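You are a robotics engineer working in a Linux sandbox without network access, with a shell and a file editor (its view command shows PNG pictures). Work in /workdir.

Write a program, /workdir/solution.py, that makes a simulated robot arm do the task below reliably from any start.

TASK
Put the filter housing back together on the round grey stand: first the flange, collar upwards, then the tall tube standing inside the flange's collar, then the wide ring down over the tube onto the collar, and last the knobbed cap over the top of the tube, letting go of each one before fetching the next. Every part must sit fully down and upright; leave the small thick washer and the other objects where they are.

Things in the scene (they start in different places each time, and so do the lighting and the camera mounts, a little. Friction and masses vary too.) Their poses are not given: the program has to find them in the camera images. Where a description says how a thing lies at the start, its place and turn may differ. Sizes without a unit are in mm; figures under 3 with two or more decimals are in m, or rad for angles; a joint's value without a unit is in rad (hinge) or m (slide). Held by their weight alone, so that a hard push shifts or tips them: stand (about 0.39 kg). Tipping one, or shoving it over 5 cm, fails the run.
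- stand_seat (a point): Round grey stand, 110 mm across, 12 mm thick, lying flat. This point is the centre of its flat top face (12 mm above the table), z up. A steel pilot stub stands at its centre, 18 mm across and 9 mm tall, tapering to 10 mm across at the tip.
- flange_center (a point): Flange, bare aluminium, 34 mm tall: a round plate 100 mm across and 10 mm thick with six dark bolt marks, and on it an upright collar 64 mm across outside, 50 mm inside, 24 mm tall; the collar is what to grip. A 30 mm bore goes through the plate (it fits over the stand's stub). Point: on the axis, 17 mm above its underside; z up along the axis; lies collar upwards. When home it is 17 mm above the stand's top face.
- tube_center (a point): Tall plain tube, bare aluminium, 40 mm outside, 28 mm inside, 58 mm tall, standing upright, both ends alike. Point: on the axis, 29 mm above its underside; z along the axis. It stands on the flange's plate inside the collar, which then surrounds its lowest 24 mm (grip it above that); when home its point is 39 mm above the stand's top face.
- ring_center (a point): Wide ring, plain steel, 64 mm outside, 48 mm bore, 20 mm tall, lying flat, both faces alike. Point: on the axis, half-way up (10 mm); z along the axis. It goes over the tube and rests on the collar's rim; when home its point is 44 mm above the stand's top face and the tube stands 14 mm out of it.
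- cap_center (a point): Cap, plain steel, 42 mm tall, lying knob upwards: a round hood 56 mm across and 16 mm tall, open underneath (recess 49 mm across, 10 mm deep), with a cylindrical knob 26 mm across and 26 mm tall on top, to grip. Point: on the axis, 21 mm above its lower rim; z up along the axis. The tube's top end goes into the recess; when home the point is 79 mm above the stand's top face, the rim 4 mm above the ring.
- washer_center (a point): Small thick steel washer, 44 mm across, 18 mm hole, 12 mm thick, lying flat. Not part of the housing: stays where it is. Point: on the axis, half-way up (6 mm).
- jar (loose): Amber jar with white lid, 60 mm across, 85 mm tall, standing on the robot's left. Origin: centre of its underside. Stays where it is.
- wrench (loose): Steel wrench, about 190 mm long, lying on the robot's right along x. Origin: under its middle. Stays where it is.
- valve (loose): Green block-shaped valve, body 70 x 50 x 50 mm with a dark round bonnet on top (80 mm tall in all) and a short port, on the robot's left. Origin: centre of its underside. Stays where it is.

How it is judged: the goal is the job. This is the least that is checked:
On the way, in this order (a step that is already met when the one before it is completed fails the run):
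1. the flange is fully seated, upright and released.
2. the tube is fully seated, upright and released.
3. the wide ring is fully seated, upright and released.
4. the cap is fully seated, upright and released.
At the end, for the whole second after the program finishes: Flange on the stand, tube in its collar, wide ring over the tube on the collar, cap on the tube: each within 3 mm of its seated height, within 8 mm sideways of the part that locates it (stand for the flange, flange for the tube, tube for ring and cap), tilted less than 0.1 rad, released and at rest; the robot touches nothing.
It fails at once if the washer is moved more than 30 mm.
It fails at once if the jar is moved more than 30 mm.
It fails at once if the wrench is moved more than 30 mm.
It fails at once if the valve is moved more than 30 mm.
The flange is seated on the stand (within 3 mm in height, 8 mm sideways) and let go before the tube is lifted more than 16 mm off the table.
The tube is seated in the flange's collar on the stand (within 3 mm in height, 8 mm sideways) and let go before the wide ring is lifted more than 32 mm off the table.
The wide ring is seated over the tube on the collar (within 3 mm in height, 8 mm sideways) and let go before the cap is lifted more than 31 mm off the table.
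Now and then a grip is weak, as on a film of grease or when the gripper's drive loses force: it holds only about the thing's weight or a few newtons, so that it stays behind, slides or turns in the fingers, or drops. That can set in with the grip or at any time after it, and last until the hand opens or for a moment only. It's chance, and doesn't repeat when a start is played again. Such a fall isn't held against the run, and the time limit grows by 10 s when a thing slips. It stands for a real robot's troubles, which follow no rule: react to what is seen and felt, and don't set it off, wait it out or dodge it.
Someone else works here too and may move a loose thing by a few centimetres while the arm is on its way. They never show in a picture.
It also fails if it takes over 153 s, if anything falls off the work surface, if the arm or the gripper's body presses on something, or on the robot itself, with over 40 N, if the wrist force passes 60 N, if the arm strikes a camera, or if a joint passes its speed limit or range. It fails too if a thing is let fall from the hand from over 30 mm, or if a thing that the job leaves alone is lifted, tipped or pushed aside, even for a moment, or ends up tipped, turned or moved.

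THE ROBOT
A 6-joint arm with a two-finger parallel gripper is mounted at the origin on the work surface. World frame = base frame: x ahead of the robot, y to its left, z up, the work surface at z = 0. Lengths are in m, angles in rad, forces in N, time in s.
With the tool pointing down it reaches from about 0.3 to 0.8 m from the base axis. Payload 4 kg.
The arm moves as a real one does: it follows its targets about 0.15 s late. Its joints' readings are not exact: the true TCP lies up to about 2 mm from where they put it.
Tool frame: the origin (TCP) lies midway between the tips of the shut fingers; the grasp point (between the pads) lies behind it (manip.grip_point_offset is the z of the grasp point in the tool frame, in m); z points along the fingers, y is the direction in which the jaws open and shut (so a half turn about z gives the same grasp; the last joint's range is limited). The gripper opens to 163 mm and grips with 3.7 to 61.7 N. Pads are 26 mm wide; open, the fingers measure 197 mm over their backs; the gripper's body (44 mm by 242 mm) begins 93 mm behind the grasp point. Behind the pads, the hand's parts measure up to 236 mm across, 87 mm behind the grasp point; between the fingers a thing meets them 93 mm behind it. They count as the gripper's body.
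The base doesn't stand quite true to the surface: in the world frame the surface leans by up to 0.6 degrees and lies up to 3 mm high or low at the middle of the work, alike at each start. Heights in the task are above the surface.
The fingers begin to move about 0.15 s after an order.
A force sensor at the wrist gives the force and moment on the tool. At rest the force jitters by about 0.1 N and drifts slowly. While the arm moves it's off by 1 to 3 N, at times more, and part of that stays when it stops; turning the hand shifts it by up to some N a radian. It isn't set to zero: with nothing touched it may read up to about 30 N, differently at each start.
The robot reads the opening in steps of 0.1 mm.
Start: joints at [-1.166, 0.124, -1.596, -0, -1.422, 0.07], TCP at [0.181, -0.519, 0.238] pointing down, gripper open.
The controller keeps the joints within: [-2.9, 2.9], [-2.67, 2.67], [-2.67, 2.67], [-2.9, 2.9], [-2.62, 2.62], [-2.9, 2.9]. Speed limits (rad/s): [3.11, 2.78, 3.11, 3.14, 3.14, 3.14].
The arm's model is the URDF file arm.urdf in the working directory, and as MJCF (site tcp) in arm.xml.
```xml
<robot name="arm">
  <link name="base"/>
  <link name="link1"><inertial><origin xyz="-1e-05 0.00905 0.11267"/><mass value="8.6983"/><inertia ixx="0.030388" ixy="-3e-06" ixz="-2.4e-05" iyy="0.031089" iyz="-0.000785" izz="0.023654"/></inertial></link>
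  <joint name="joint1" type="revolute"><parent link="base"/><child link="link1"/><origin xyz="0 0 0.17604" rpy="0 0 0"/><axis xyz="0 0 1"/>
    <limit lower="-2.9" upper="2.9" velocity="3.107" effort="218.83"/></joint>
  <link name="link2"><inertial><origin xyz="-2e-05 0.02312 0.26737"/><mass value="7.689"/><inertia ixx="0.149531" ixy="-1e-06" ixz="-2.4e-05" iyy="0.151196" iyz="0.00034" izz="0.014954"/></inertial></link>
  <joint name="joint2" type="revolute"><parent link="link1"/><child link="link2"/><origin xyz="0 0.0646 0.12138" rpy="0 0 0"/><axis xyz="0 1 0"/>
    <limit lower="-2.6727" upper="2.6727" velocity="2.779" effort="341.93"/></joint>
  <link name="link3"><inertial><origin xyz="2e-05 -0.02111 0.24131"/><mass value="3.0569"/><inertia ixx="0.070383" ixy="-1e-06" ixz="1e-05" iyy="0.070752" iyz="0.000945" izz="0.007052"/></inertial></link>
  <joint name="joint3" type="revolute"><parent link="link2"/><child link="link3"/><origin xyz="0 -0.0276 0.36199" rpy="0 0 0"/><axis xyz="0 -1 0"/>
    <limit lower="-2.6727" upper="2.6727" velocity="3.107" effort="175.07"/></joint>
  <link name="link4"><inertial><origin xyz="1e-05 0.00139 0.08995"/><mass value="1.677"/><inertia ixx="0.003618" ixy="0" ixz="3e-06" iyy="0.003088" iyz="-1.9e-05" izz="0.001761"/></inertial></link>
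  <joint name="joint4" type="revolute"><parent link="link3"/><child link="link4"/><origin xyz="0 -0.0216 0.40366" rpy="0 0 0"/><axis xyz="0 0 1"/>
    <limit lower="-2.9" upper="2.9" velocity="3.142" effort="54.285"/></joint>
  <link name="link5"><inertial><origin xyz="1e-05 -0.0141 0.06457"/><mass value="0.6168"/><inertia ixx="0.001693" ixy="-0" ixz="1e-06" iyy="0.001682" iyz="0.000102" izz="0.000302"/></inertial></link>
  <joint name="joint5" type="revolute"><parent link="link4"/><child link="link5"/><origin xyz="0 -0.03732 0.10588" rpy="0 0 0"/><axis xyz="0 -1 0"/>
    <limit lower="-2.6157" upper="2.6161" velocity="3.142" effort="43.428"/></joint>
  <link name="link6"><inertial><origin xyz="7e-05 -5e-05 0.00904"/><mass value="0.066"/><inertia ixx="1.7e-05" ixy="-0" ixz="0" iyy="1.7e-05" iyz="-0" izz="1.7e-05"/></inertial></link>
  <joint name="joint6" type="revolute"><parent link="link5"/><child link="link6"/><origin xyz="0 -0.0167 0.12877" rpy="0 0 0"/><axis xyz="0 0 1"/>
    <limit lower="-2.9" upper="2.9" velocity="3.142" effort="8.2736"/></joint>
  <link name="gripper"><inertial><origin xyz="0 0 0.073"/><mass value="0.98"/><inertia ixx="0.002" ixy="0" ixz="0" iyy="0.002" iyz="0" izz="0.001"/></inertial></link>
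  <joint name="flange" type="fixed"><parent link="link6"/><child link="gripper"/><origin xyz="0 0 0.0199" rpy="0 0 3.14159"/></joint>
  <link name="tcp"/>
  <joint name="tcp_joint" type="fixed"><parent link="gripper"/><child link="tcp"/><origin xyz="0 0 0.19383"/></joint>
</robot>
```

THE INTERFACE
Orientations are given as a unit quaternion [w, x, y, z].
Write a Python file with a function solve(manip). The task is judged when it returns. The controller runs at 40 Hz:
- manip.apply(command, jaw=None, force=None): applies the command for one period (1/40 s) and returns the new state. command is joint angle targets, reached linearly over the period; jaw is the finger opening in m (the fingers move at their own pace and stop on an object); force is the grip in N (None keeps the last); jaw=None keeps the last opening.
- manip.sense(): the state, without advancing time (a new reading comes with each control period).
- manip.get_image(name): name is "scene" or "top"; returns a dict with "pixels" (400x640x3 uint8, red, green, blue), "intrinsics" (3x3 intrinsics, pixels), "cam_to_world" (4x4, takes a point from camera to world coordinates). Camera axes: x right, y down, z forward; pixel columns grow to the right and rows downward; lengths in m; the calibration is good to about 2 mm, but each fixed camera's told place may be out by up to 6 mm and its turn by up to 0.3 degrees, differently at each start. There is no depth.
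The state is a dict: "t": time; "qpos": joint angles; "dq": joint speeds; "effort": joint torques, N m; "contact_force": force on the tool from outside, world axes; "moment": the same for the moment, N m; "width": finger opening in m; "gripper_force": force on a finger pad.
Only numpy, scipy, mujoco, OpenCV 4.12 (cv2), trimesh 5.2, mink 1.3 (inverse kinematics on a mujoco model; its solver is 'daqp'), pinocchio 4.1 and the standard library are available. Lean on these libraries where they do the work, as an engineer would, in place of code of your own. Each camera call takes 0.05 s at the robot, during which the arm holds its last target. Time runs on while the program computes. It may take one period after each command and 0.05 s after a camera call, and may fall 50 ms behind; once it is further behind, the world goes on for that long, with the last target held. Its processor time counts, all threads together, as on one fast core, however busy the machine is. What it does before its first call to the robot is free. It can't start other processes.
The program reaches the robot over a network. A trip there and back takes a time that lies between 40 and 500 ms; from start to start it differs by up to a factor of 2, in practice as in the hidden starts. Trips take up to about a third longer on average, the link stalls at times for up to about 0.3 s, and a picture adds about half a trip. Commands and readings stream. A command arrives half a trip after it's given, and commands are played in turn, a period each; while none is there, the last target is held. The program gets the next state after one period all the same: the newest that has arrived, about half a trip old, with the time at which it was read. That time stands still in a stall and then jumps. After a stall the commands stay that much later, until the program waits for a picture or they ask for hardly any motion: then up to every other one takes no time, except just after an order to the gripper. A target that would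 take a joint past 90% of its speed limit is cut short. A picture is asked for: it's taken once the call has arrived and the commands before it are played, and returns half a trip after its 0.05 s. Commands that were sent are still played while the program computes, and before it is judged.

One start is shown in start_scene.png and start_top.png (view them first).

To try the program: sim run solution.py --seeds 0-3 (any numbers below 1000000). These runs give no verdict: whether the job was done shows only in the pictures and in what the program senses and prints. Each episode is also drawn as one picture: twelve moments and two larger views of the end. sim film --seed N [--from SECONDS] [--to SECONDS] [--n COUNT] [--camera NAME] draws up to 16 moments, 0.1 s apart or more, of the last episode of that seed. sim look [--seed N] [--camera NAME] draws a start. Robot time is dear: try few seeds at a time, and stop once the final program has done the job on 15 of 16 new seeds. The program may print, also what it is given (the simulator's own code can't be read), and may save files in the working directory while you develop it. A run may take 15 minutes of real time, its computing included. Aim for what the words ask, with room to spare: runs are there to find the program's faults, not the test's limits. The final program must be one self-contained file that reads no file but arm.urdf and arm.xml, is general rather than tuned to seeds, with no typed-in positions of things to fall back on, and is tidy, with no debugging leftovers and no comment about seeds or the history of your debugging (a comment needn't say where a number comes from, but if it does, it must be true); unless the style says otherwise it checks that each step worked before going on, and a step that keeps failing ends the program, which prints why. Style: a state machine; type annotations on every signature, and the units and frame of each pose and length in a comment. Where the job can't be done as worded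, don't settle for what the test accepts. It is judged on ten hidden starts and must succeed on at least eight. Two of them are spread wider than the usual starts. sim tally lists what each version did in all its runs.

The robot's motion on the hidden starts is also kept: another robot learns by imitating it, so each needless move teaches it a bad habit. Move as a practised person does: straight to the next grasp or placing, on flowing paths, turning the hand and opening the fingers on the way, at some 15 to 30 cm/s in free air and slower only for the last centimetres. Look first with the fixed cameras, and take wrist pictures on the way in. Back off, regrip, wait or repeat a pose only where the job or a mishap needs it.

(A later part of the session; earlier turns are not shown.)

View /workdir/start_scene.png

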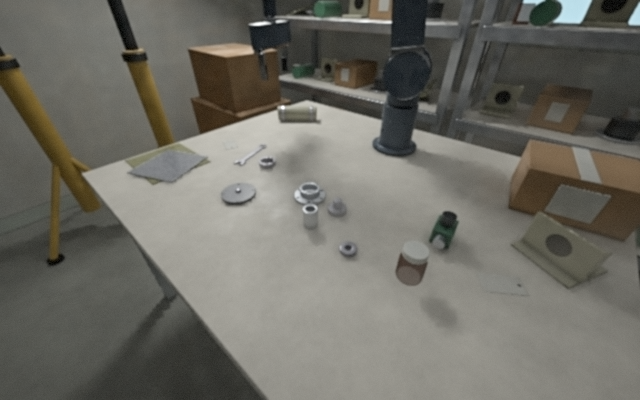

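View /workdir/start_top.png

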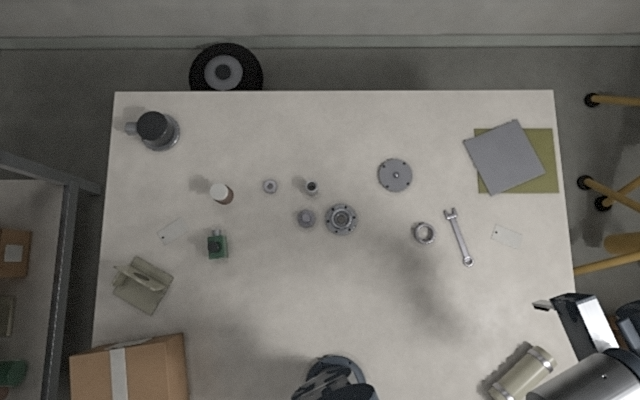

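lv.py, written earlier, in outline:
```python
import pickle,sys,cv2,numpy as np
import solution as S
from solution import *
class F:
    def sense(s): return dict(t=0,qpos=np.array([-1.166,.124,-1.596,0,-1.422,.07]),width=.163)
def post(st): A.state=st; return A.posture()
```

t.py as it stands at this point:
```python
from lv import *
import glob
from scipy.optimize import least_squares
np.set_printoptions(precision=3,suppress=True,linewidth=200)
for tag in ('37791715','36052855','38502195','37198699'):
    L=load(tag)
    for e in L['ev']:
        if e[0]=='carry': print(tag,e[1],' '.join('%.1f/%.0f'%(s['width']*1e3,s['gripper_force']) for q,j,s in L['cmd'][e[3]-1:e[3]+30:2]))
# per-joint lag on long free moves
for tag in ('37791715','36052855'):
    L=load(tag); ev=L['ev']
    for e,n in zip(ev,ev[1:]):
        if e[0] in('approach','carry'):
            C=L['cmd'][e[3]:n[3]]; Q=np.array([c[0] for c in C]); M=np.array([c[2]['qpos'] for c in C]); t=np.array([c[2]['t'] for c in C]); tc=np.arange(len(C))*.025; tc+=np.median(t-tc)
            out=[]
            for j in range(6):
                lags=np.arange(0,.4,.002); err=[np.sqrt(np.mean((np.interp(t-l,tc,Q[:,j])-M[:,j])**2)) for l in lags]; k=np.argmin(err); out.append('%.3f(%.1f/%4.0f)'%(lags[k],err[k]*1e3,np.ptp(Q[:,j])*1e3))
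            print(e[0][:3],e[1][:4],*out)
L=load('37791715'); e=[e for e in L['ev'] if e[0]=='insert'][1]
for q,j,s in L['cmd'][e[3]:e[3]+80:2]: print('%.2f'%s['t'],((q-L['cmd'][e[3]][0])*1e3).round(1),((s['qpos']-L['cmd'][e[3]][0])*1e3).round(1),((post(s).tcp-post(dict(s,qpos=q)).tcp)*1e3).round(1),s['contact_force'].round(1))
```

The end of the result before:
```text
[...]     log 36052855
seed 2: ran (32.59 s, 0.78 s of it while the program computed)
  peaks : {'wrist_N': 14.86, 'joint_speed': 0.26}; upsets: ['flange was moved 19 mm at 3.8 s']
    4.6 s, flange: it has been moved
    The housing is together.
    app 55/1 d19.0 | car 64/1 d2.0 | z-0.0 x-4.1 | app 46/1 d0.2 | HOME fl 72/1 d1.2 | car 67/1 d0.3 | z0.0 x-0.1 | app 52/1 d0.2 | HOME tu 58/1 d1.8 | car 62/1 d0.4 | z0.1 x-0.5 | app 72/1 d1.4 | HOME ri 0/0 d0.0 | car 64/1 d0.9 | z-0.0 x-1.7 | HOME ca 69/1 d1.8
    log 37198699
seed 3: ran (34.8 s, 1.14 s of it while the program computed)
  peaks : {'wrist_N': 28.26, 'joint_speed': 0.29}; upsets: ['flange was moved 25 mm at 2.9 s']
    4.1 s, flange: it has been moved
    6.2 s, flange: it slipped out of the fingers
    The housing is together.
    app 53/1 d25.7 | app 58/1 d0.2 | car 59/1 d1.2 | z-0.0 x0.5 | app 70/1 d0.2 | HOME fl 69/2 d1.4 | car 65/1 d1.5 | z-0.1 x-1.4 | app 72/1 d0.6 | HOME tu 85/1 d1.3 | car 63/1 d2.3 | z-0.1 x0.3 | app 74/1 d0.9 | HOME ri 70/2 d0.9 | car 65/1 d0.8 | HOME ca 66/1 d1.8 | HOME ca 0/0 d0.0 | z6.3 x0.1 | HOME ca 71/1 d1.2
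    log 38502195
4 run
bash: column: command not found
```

```bash
cd /workdir; ls -t pics | head -4; cp pics/$(ls -t pics | grep _3.png | head -1) pics/z2.png; python lv.py 38502195 >/dev/null;  python lv.py 38502195 27.5 33 4; cat > t.py <<'E'
from lv import *
import glob
for f in glob.glob('data/r_*.pkl'):
    L=pickle.load(open(f,'rb')); e=L['ev'][-1]; out=[]
    for n,im,s,lab in L['pics'][2:]:
        c=Camera(im,.5,0); c.pose=e[5][int(n=='scene')]; P=post(s); E=body_edges(Picture(c,im['pixels'],P))
        if len(E)<2: out.append('%s %s n%d'%(lab[:3],n[0],len(E))); continue
        N=np.array([x[1] for x in E]); r=np.array([x[1]@(x[2]-c.project(x[0])) for x in E]); sh=np.linalg.solve(N.T@N+.05*np.eye(2),N.T@r)
        out.append('%s %s n%d %s'%(lab[:3],n[0],len(E),sh/c.scale(P.tcp)*1e3))
    print(f,' | '.join(out))
E
python t.py
```

View /workdir/pics/z.png

View /workdir/pics/z2.png

```text
film_52_3.png
film_52_2.png
film_52_1.png
film_52_0.png
27.58 [366.8 295.   59.9] [368.3 293.1  62. ] w 60.0 g 0.0 [ 0.8 -0.7 -1. ] [ 0.1  0.3 -1.2]  reach
27.68 [366.8 295.1  56.9] [368.5 294.2  61.9] w 60.0 g 0.0 [ 0.6 -1.2  0.2] [-0.1 -0.6 -0.5]  
27.78 [366.4 295.4  48.1] [368.5 295.   61.9] w 60.0 g 0.0 [ 0.2 -1.2  0.1] [-1.7  0.3 -1.3]  
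27.88 [366.4 295.4  38.1] [369.1 296.3  60.2] w 60.0 g 0.0 [ 0.8 -0.6  0.7] [-0.8 -1.8 -1.2]  
27.98 [366.4 295.4  28.4] [368.6 296.7  52.8] w 60.0 g 0.0 [ 1.5 -1.  -0. ] [ 1.  -1.2 -0.8]  
28.08 [366.4 295.4  23.4] [367.  295.7  41.4] w 60.0 g 0.0 [ 1.  -0.9 -0. ] [-1.2 -0.4 -0.1]  
28.18 [366.4 295.4  23. ] [366.  294.9  30.5] w 60.0 g 0.0 [ 1.3 -1.2 -0.9] [-0.4 -1.6 -1.5] 0.011999999999999999 grip
28.28 [366.4 295.4  23. ] [365.4 294.4  23.7] w 60.0 g 0.0 [ 0.7 -0.6 -0.3] [-0.4 -0.7 -1.2]  
28.66 [366.4 295.4  23.2] [366.2 295.2  22.4] w 25.7 g 14.0 [ 0.8 -0.6  0.9] [-6.2 -4.5 -0.7]  carry
28.73 [366.4 295.4  24.9] [366.1 295.2  22.4] w 25.7 g 14.0 [ 0.7 -0.4 -1.4] [-0.1  0.2 -0.7]  
28.83 [366.5 295.4  33.7] [366.2 295.3  22.7] w 25.7 g 14.0 [ 0.5 -0.2 -1.7] [-0.4 -0.4 -0.8]  
28.93 [367.5 291.2  51. ] [366.5 295.6  24. ] w 25.7 g 14.0 [ 0.8 -0.1 -2. ] [ 4.9 -6.3 -0.7]  
29.03 [371.4 276.   71.3] [364.3 293.4  29.2] w 25.7 g 14.0 [ 0.2 -0.9 -3. ] [-2.   0.7 -1.1]  
29.13 [376.9 254.5  88.2] [363.8 290.7  43.4] w 25.7 g 14.0 [-0.2  0.5 -3. ] [10.2  5.  -0.1]  
29.23 [383.  230.7 101.6] [368.1 281.3  63.9] w 25.7 g 14.0 [-0.6 -0.1 -1.3] [ 6.4  5.5 -0.7]  
29.33 [389.4 205.9 112.7] [376.  264.8  85. ] w 25.7 g 12.5 [ 1.  -1.1  1.2] [ 5.8 -0.9 -0.1]  
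29.43 [396.  180.3 122. ] [382.  244.4  99.5] w 25.4 g 14.0 [ 1.   0.5 -0.3] [ 2.9 -0.4 -0.4]  
29.53 [402.7 154.3 129.8] [388.5 217.5 112.1] w 25.4 g 14.0 [-0.6 -0.5 -1.3] [-0.6  0.2 -0.6]  
29.63 [409.4 127.9 136.4] [394.9 192.1 121.7] w 25.4 g 14.0 [ 0.4 -0.2 -2.6] [ 0.1  1.3 -0.2]  
29.73 [416.3 101.3 141.6] [401.7 166.2 130. ] w 25.4 g 14.0 [ 0.8  0.7 -1.6] [ 0.2  0.8 -0.3]  
29.83 [423.1  74.5 145.5] [408.3 140.8 136.6] w 25.4 g 14.0 [ 1.2 -0.8 -1.9] [-7.4 -2.3 -0.3]  
29.93 [430.1  47.5 147.9] [413.  117.8 140.4] w 25.4 g 14.0 [ 1.8 -0.2 -0.4] [ 4.7 -1.3 -0.2]  
30.02 [437.   20.4 148.3] [417.4  94.6 142.7] w 25.4 g 14.0 [-0.2  0.8 -0.3] [2.4 2.5 0.1]  
30.13 [443.9  -6.4 145.6] [425.2  66.1 146.8] w 25.4 g 14.0 [ 1.4  0.1 -1.1] [-0.5  0.4  0.1]  
30.23 [449.6 -28.5 138.2] [433.1  39.4 149.7] w 25.4 g 14.0 [-0.  -0.2  0.1] [ 1.1 -1.6  0.1]  
30.33 [452.2 -39.  127.5] [439.2  12.5 149.1] w 25.4 g 14.0 [-0.2 -1.3 -1.1] [-2.9  3.1  0.3]  
30.43 [452.6 -40.4 121.3] [445.8 -11.8 144.2] w 25.4 g 14.0 [ 2.4 -2.2 -1.6] [-9.1 -2.9 -0.6]  
30.79 [452.6 -40.4 120.1] [453.  -38.3 122.1] w 25.4 g 14.0 [ 0.6  0.3 -1.3] [ 0.3 -0.1 -0.2]  insert
30.89 [452.6 -40.4 116.1] [453.1 -38.8 121.8] w 25.4 g 14.0 [ 0.8 -0.1 -1.1] [ 0.5 -0.  -0.4]  
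30.99 [452.6 -40.4 110.1] [453.5 -39.3 121.4] w 25.4 g 14.0 [ 0.6  0.2 -0.7] [ 0.4 -0.5  0. ]  
31.09 [452.6 -40.4 107.7] [453.8 -39.8 118.2] w 25.4 g 14.0 [ 1.1  0.  -0.9] [-0.1 -1.6  0.4]  
31.19 [452.6 -40.4 104.2] [452.9 -40.1 112.4] w 25.4 g 14.0 [ 0.3  0.4 -1. ] [ 0.2 -0.9 -0.6]  
31.29 [452.6 -40.4 102.6] [452.1 -40.3 107.7] w 25.4 g 14.0 [ 0.8  0.2 -1.7] [ 0.8  0.5 -0. ]  
31.39 [452.6 -40.4 101. ] [452.3 -40.4 104.8] w 25.4 g 14.0 [ 0.8  0.1 -1.5] [ 0.9 -0.8 -0. ]  
31.49 [452.6 -40.4  98.9] [452.5 -40.4 103. ] w 25.4 g 14.0 [ 0.7  0.3 -1.4] [ 1.5 -0.7 -0.2]  
31.59 [452.6 -40.4  98.4] [452.7 -40.4 101.6] w 25.4 g 14.0 [ 0.8 -0.2 -0.9] [ 0.5 -1.1 -0.3]  
31.69 [452.6 -40.4  95.7] [452.8 -40.4  99.8] w 25.4 g 14.0 [ 0.8  0.2 -1.1] [ 0.5 -1.7  0.1]  
31.79 [452.6 -40.4  93.8] [452.9 -40.4  98.7] w 25.4 g 14.0 [1.5 0.6 6.7] [ 23.6 -12.6  -0.5]  
32.02 [452.6 -40.4  98.7] [454.  -40.6  98. ] w 25.6 g 14.1 [-3.4  3.2 27.9] [66.9 92.5 -0.8] 0.048 release
32.08 [452.6 -40.4  98.7] [453.9 -40.6  98.1] w 25.6 g 14.1 [-2.8  3.1 24.8] [63.2 75.5 -0.6]  
32.17 [452.6 -40.4  98.7] [453.7 -40.6  98.1] w 25.6 g 14.0 [-1.6  2.9 20.4] [61.  49.3 -1. ]  
32.27 [452.6 -40.4  98.7] [453.2 -40.6  97.7] w 27.7 g 0.0 [-1.   0.2 -2.2] [ 1.1 15.2  0.1]  
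32.33 [452.6 -40.4  98.8] [453.2 -40.6  97.7] w 34.8 g 0.0 [-0.1 -0.2 -1.1] [0.1 5.8 0.8]  finish
32.38 [452.6 -40.4  99.6] [453.3 -40.6  97.8] w 42.7 g 0.0 [-0.  -0.4 -0.3] [0.7 1.9 0.2]  
32.48 [452.6 -40.4 106.3] [452.9 -40.6  97.8] w 47.4 g 0.0 [ 0.4 -0.4  0.1] [ 0.4 -1.  -0.5]  
32.58 [452.6 -40.4 121.7] [451.9 -40.6  98.1] w 47.9 g 0.0 [ 1.3 -0.4 -0.4] [ 0.3 -2.7 -0.7]  
32.67 [452.6 -40.4 140.6] [449.1 -40.7 101.5] w 48.0 g 0.0 [ 1.2 -0.4 -0.7] [-0.1  0.6  0.7]  
32.77 [452.6 -40.4 153.4] [449.  -40.8 114.5] w 48.0 g 0.0 [0.8 0.  0.1] [-0.3  0.1 -0. ]  
32.88 [452.6 -40.4 157.7] [451.4 -41.  133.8] w 48.0 g 0.0 [ 0.2 -0.4  0.1] [ 0.5 -1.3 -0.1]  
data/r_36052855.pkl app s n15 [ 0.3 -2.2] | gri t n5 [-0.2  0.1] | gri s n11 [0.1 0.1] | car s n10 [-0.4 -3.2] | app s n9 [ 0.8 -1.9] | gri t n3 [-0.1  0.4] | gri s n9 [-0.3  0.3] | car s n7 [ 0.7 -1.9] | app s n7 [ 1.2 -2.9] | gri t n0 | gri s n9 [0.5 0.1] | car s n7 [-0.7 -2.9] | app s n13 [ 0.9 -1.9] | gri t n4 [-0.1 -0.3] | gri s n15 [-0.1  0.6] | car s n8 [-0.7 -2.5] | fin s n7 [-0.2  6.3] | end t n5 [-0.2 -0.3] | end s n6 [-0.4  3.6]
data/r_37791715.pkl app s n14 [ 0. -3.] | gri t n4 [0.4 0.3] | gri s n14 [-0.4  0.3] | car s n8 [ 0.8 -3.4] | app s n3 [-2.1 -4.5] | gri t n3 [-0.4 -0.7] | gri s n4 [-0.1 -0.2] | car s n7 [-1.1 -2.2] | app s n9 [ 0.9 -1.6] | gri t n0 | gri s n9 [0.5 0.7] | car s n6 [-1.7 -2.8] | app s n10 [-0.9 -3.1] | gri t n4 [-0.1 -0.3] | gri s n10 [0.6 0.3] | car s n6 [-7.1 -0.4] | fin s n4 [-8.4  4.6] | end t n3 [ 1.5 -0.1] | end s n4 [-7.9  2.6]
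data/r_37198699.pkl app s n14 [ 0.2 -3.9] | gri t n5 [-0.2  0.1] | gri s n15 [-0.1  0.3] | car s n7 [ 1.6 -3.1] | app s n16 [-1.2 -3.8] | gri t n5 [0.  0.2] | gri s n10 [-0.2  0.3] | car s n4 [ 1.5 -3.5] | app s n12 [-0.5 -5.1] | gri t n3 [0.1 0.1] | gri s n11 [-0.  -0.2] | car s n4 [ 1.  -3.3] | app s n9 [ 0.1 -3. ] | gri t n2 [ 0.2 -0.1] | gri s n7 [0.6 0.4] | car s n2 [-1.4 -2.3] | fin s n1 | end t n2 [-0.5 -2. ] | end s n1
data/r_38502195.pkl app s n8 [ 0.1 -3.5] | gri t n4 [ 0.2 -0.1] | gri s n9 [0.1 0.3] | rec t n3 [ 0.8 -1.3] | rec s n9 [-0.6  0.8] | app s n10 [ 0.7 -1.2] | gri t n5 [0.4 0.4] | gri s n8 [0.1 0.4] | car s n10 [-1.3 -4.1] | app s n6 [ 0.1 -1.3] | gri t n2 [ 0.2 -0.3] | gri s n5 [-0.6  0.9] | car s n6 [-2.1 -2.8] | app s n10 [ 0.2 -3.2] | gri t n4 [ 0. -0.] | gri s n11 [ 0. -0.] | car s n6 [-0.3 -2.3] | app s n4 [-1.6 -3.6] | gri t n4 [-0. -0.] | gri s n10 [-0. -0.] | car s n5 [ 1.7 -1.4] | ins s n5 [-0.6  1.3] | fin s n3 [-1.   6.6] | end t n3 [ 0.4 -0.2] | end s n3 [-0.5  3.2]
```

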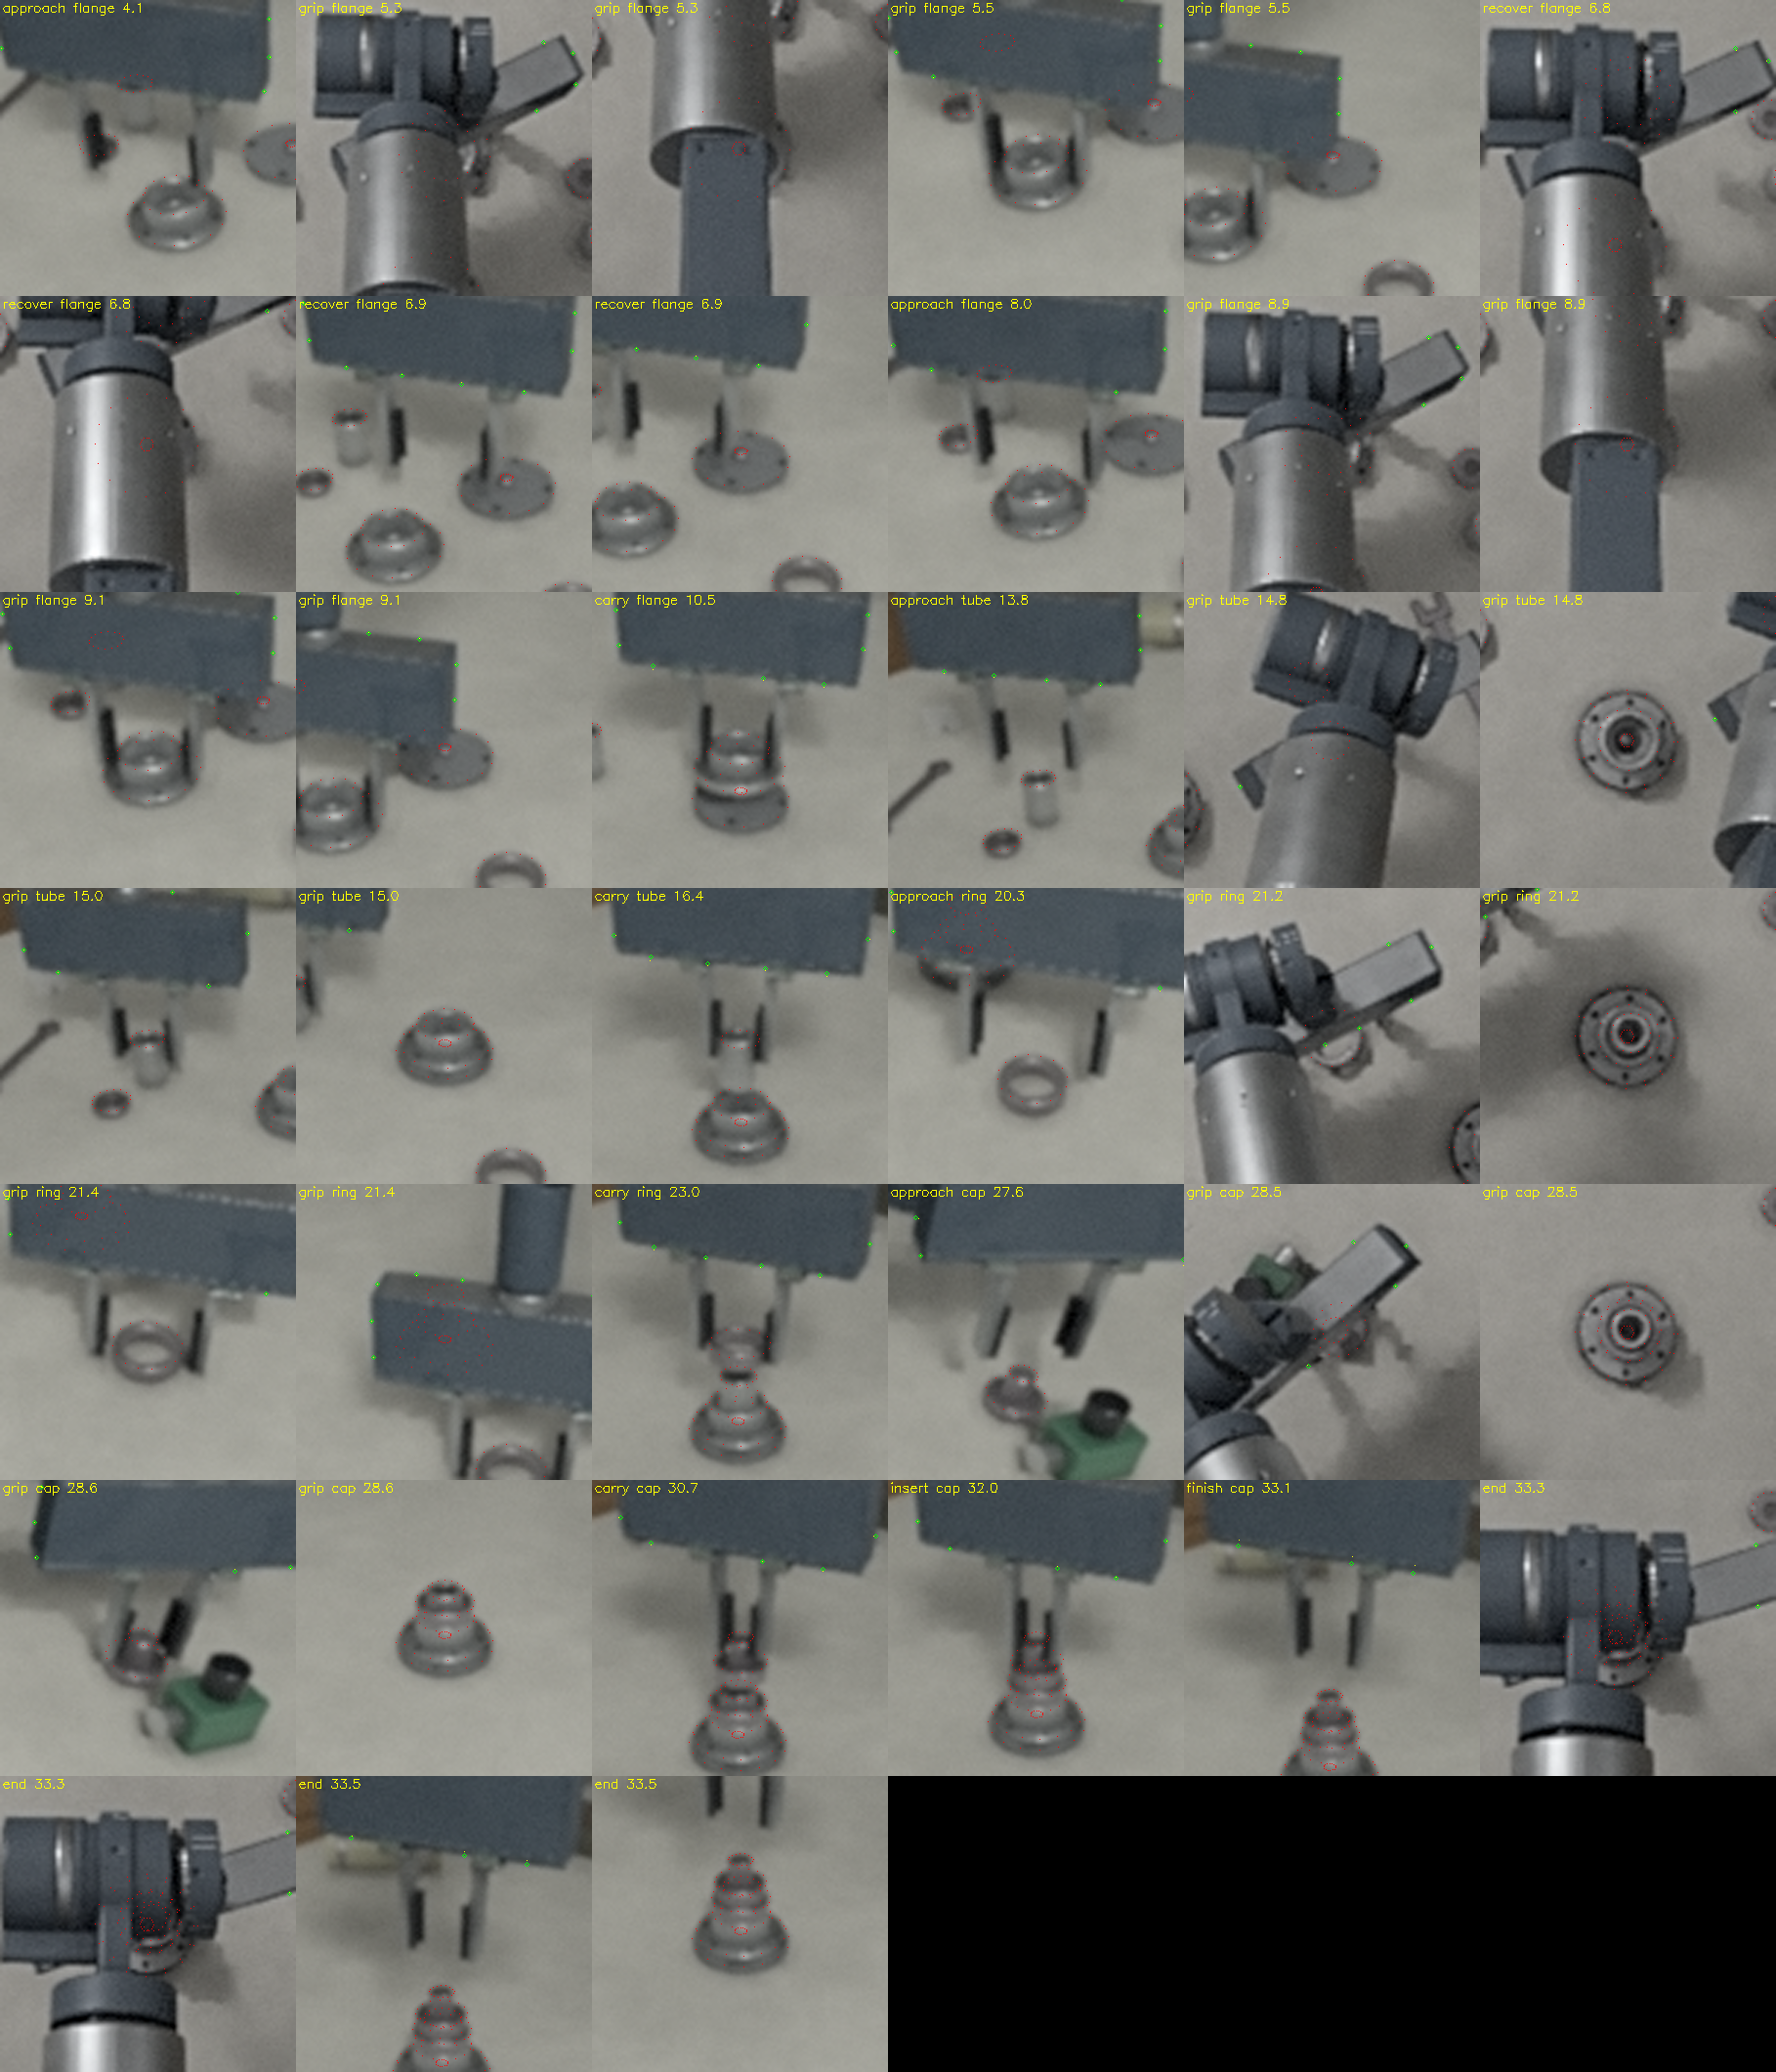

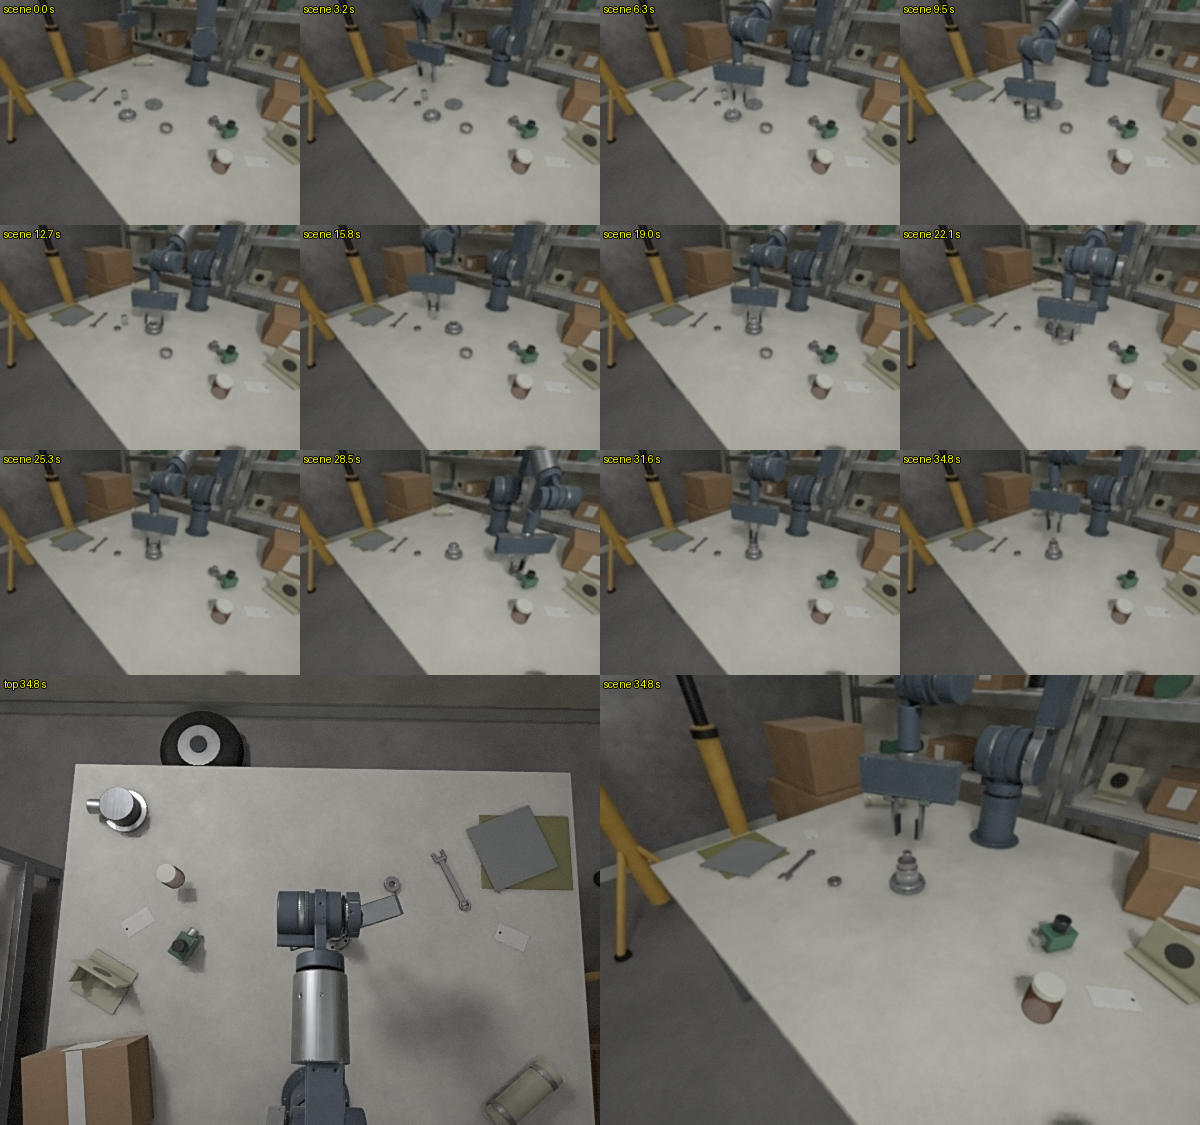

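```bash
cd /workdir; cat > t.py <<'E'
from lv import *
import glob
ds=np.arange(0,.32,.04)
for f in glob.glob('data/r_*.pkl'):
    L=pickle.load(open(f,'rb')); e=L['ev'][-1]
    H=sorted({s['t']:s for s in [c[2] for c in L['cmd']]+[p[2] for p in L['pics']]}.items()); T=[h[0] for h in H]; Q=np.array([h[1]['qpos'] for h in H])
    print(f,'first pics at',[p[2]['t'] for p in L['pics'][:2]])
    for n,im,s,lab in L['pics'][2:]:
        if lab[:3] not in('app','fin','end','gri') or (lab[:3]!='end' and n=='top'): continue
        c=Camera(im,.5,0); c.pose=e[5][int(n=='scene')]; P=post(s); E=body_edges(Picture(c,im['pixels'],P))
        if len(E)<3: continue
        out=[]
        for d in ds:
            P2=post(dict(s,qpos=np.array([np.interp(s['t']-d,T,q) for q in Q.T])))
            out.append(np.sqrt(np.mean([(x[1]@(x[2]-c.project(P2.hand_points((x[0]-P.tcp)@P.rotation))))**2 for x in E])))
        print(' ',lab,n,'%.2f z%.1f'%(s['t'],P.tcp[2]*1e3),(np.array(out)*100).astype(int))
E
python t.py
```

```text
data/r_36052855.pkl first pics at [0.1333, 0.325]
  approach flange scene 5.25 z55.8 [  90   40  121  218  317  476  761 1118]
  grip flange scene 6.48 z15.8 [21 21 21 21 21 21 26 33]
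  approach tube scene 12.18 z77.0 [ 69  41 120 208 297 427 626 848]
  grip tube scene 13.32 z33.5 [29 29 29 30 30 32 36 42]
  approach ring scene 20.80 z39.4 [ 82  29  64 129 197 293 438 593]
  grip ring scene 21.87 z4.5 [23 23 23 23 23 24 29 35]
  approach cap scene 28.81 z61.5 [  75   41  126  220  315  468  728 1029]
  grip cap scene 29.91 z22.2 [54 54 54 54 55 57 63 71]
  finish cap scene 34.42 z157.2 [229 131  59 102 193 345 599 882]
  end top 34.61 z157.2 [17 14 12 11 13 11 18 35]
  end scene 34.80 z157.7 [137 135 132 129 126 123 122 120]
data/r_37791715.pkl first pics at [0.1167, 0.2583]
  approach flange scene 4.56 z52.9 [  97   24   99  193  294  522  798 1111]
  grip flange scene 5.67 z15.8 [37 37 37 37 39 47 58 70]
  approach tube scene 11.06 z79.3 [ 78  41  39  75 120 166 198 225]
  grip tube scene 12.11 z33.4 [13 13 13 14 14 18 27 36]
  approach ring scene 17.81 z41.1 [ 55  58 149 245 343 442 598 810]
  grip ring scene 18.74 z3.9 [36 36 36 36 39 48 59 71]
  approach cap scene 24.06 z64.1 [108  42  92 180 272 423 613 837]
  grip cap scene 25.38 z22.2 [47 47 46 46 46 47 48 49]
  finish cap scene 30.38 z157.7 [252 220 218 245 294 354 421 492]
  end top 30.51 z157.7 [ 38  38  38  38  53  80 110 140]
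  end scene 30.65 z157.9 [218 218 218 218 218 217 216 212]
data/r_37198699.pkl first pics at [0.1083, 0.2583]
  approach flange scene 4.56 z53.1 [ 119   38   68  155  270  488  751 1046]
  grip flange scene 5.84 z15.9 [33 33 34 34 37 43 52 61]
  approach tube scene 12.07 z77.5 [ 130   33  113  228  375  627  912 1208]
  grip tube scene 13.09 z33.6 [23 23 23 24 29 43 59 75]
  approach ring scene 19.49 z41.0 [134  44  83 181 282 384 487 590]
  grip ring scene 20.44 z4.1 [18 18 18 18 18 23 34 46]
  approach cap scene 25.92 z62.1 [ 75  21  97 181 265 416 629 865]
  grip cap scene 26.89 z22.3 [18 18 17 18 22 30 39 49]
data/r_38502195.pkl first pics at [0.1333, 0.3083]
  approach flange scene 4.06 z52.5 [ 79  18  87 169 251 374 571 791]
  grip flange scene 5.46 z15.0 [19 19 19 19 19 26 37 49]
  approach flange scene 7.99 z52.3 [ 45  94 219 345 473 601 729 948]
  grip flange scene 9.12 z15.2 [20 20 20 20 21 26 36 47]
  approach tube scene 13.83 z76.7 [ 36  54 132 212 293 374 480 630]
  grip tube scene 14.96 z33.6 [31 31 32 32 32 38 45 52]
  approach ring scene 20.31 z39.4 [ 80  16  95 182 269 403 626 878]
  grip ring scene 21.39 z4.1 [14 14 14 14 14 16 25 35]
  approach cap scene 27.56 z62.3 [102  25  66 148 232 356 565 821]
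  grip cap scene 28.63 z22.4 [28 28 28 28 28 29 33 39]
  finish cap scene 33.11 z157.5 [228 109  24 129 244 412 668 939]
  end top 33.28 z157.6 [22 22 23 26 28 34 50 70]
  end scene 33.46 z157.9 [111 109 107 105 103 101  98  95]
```

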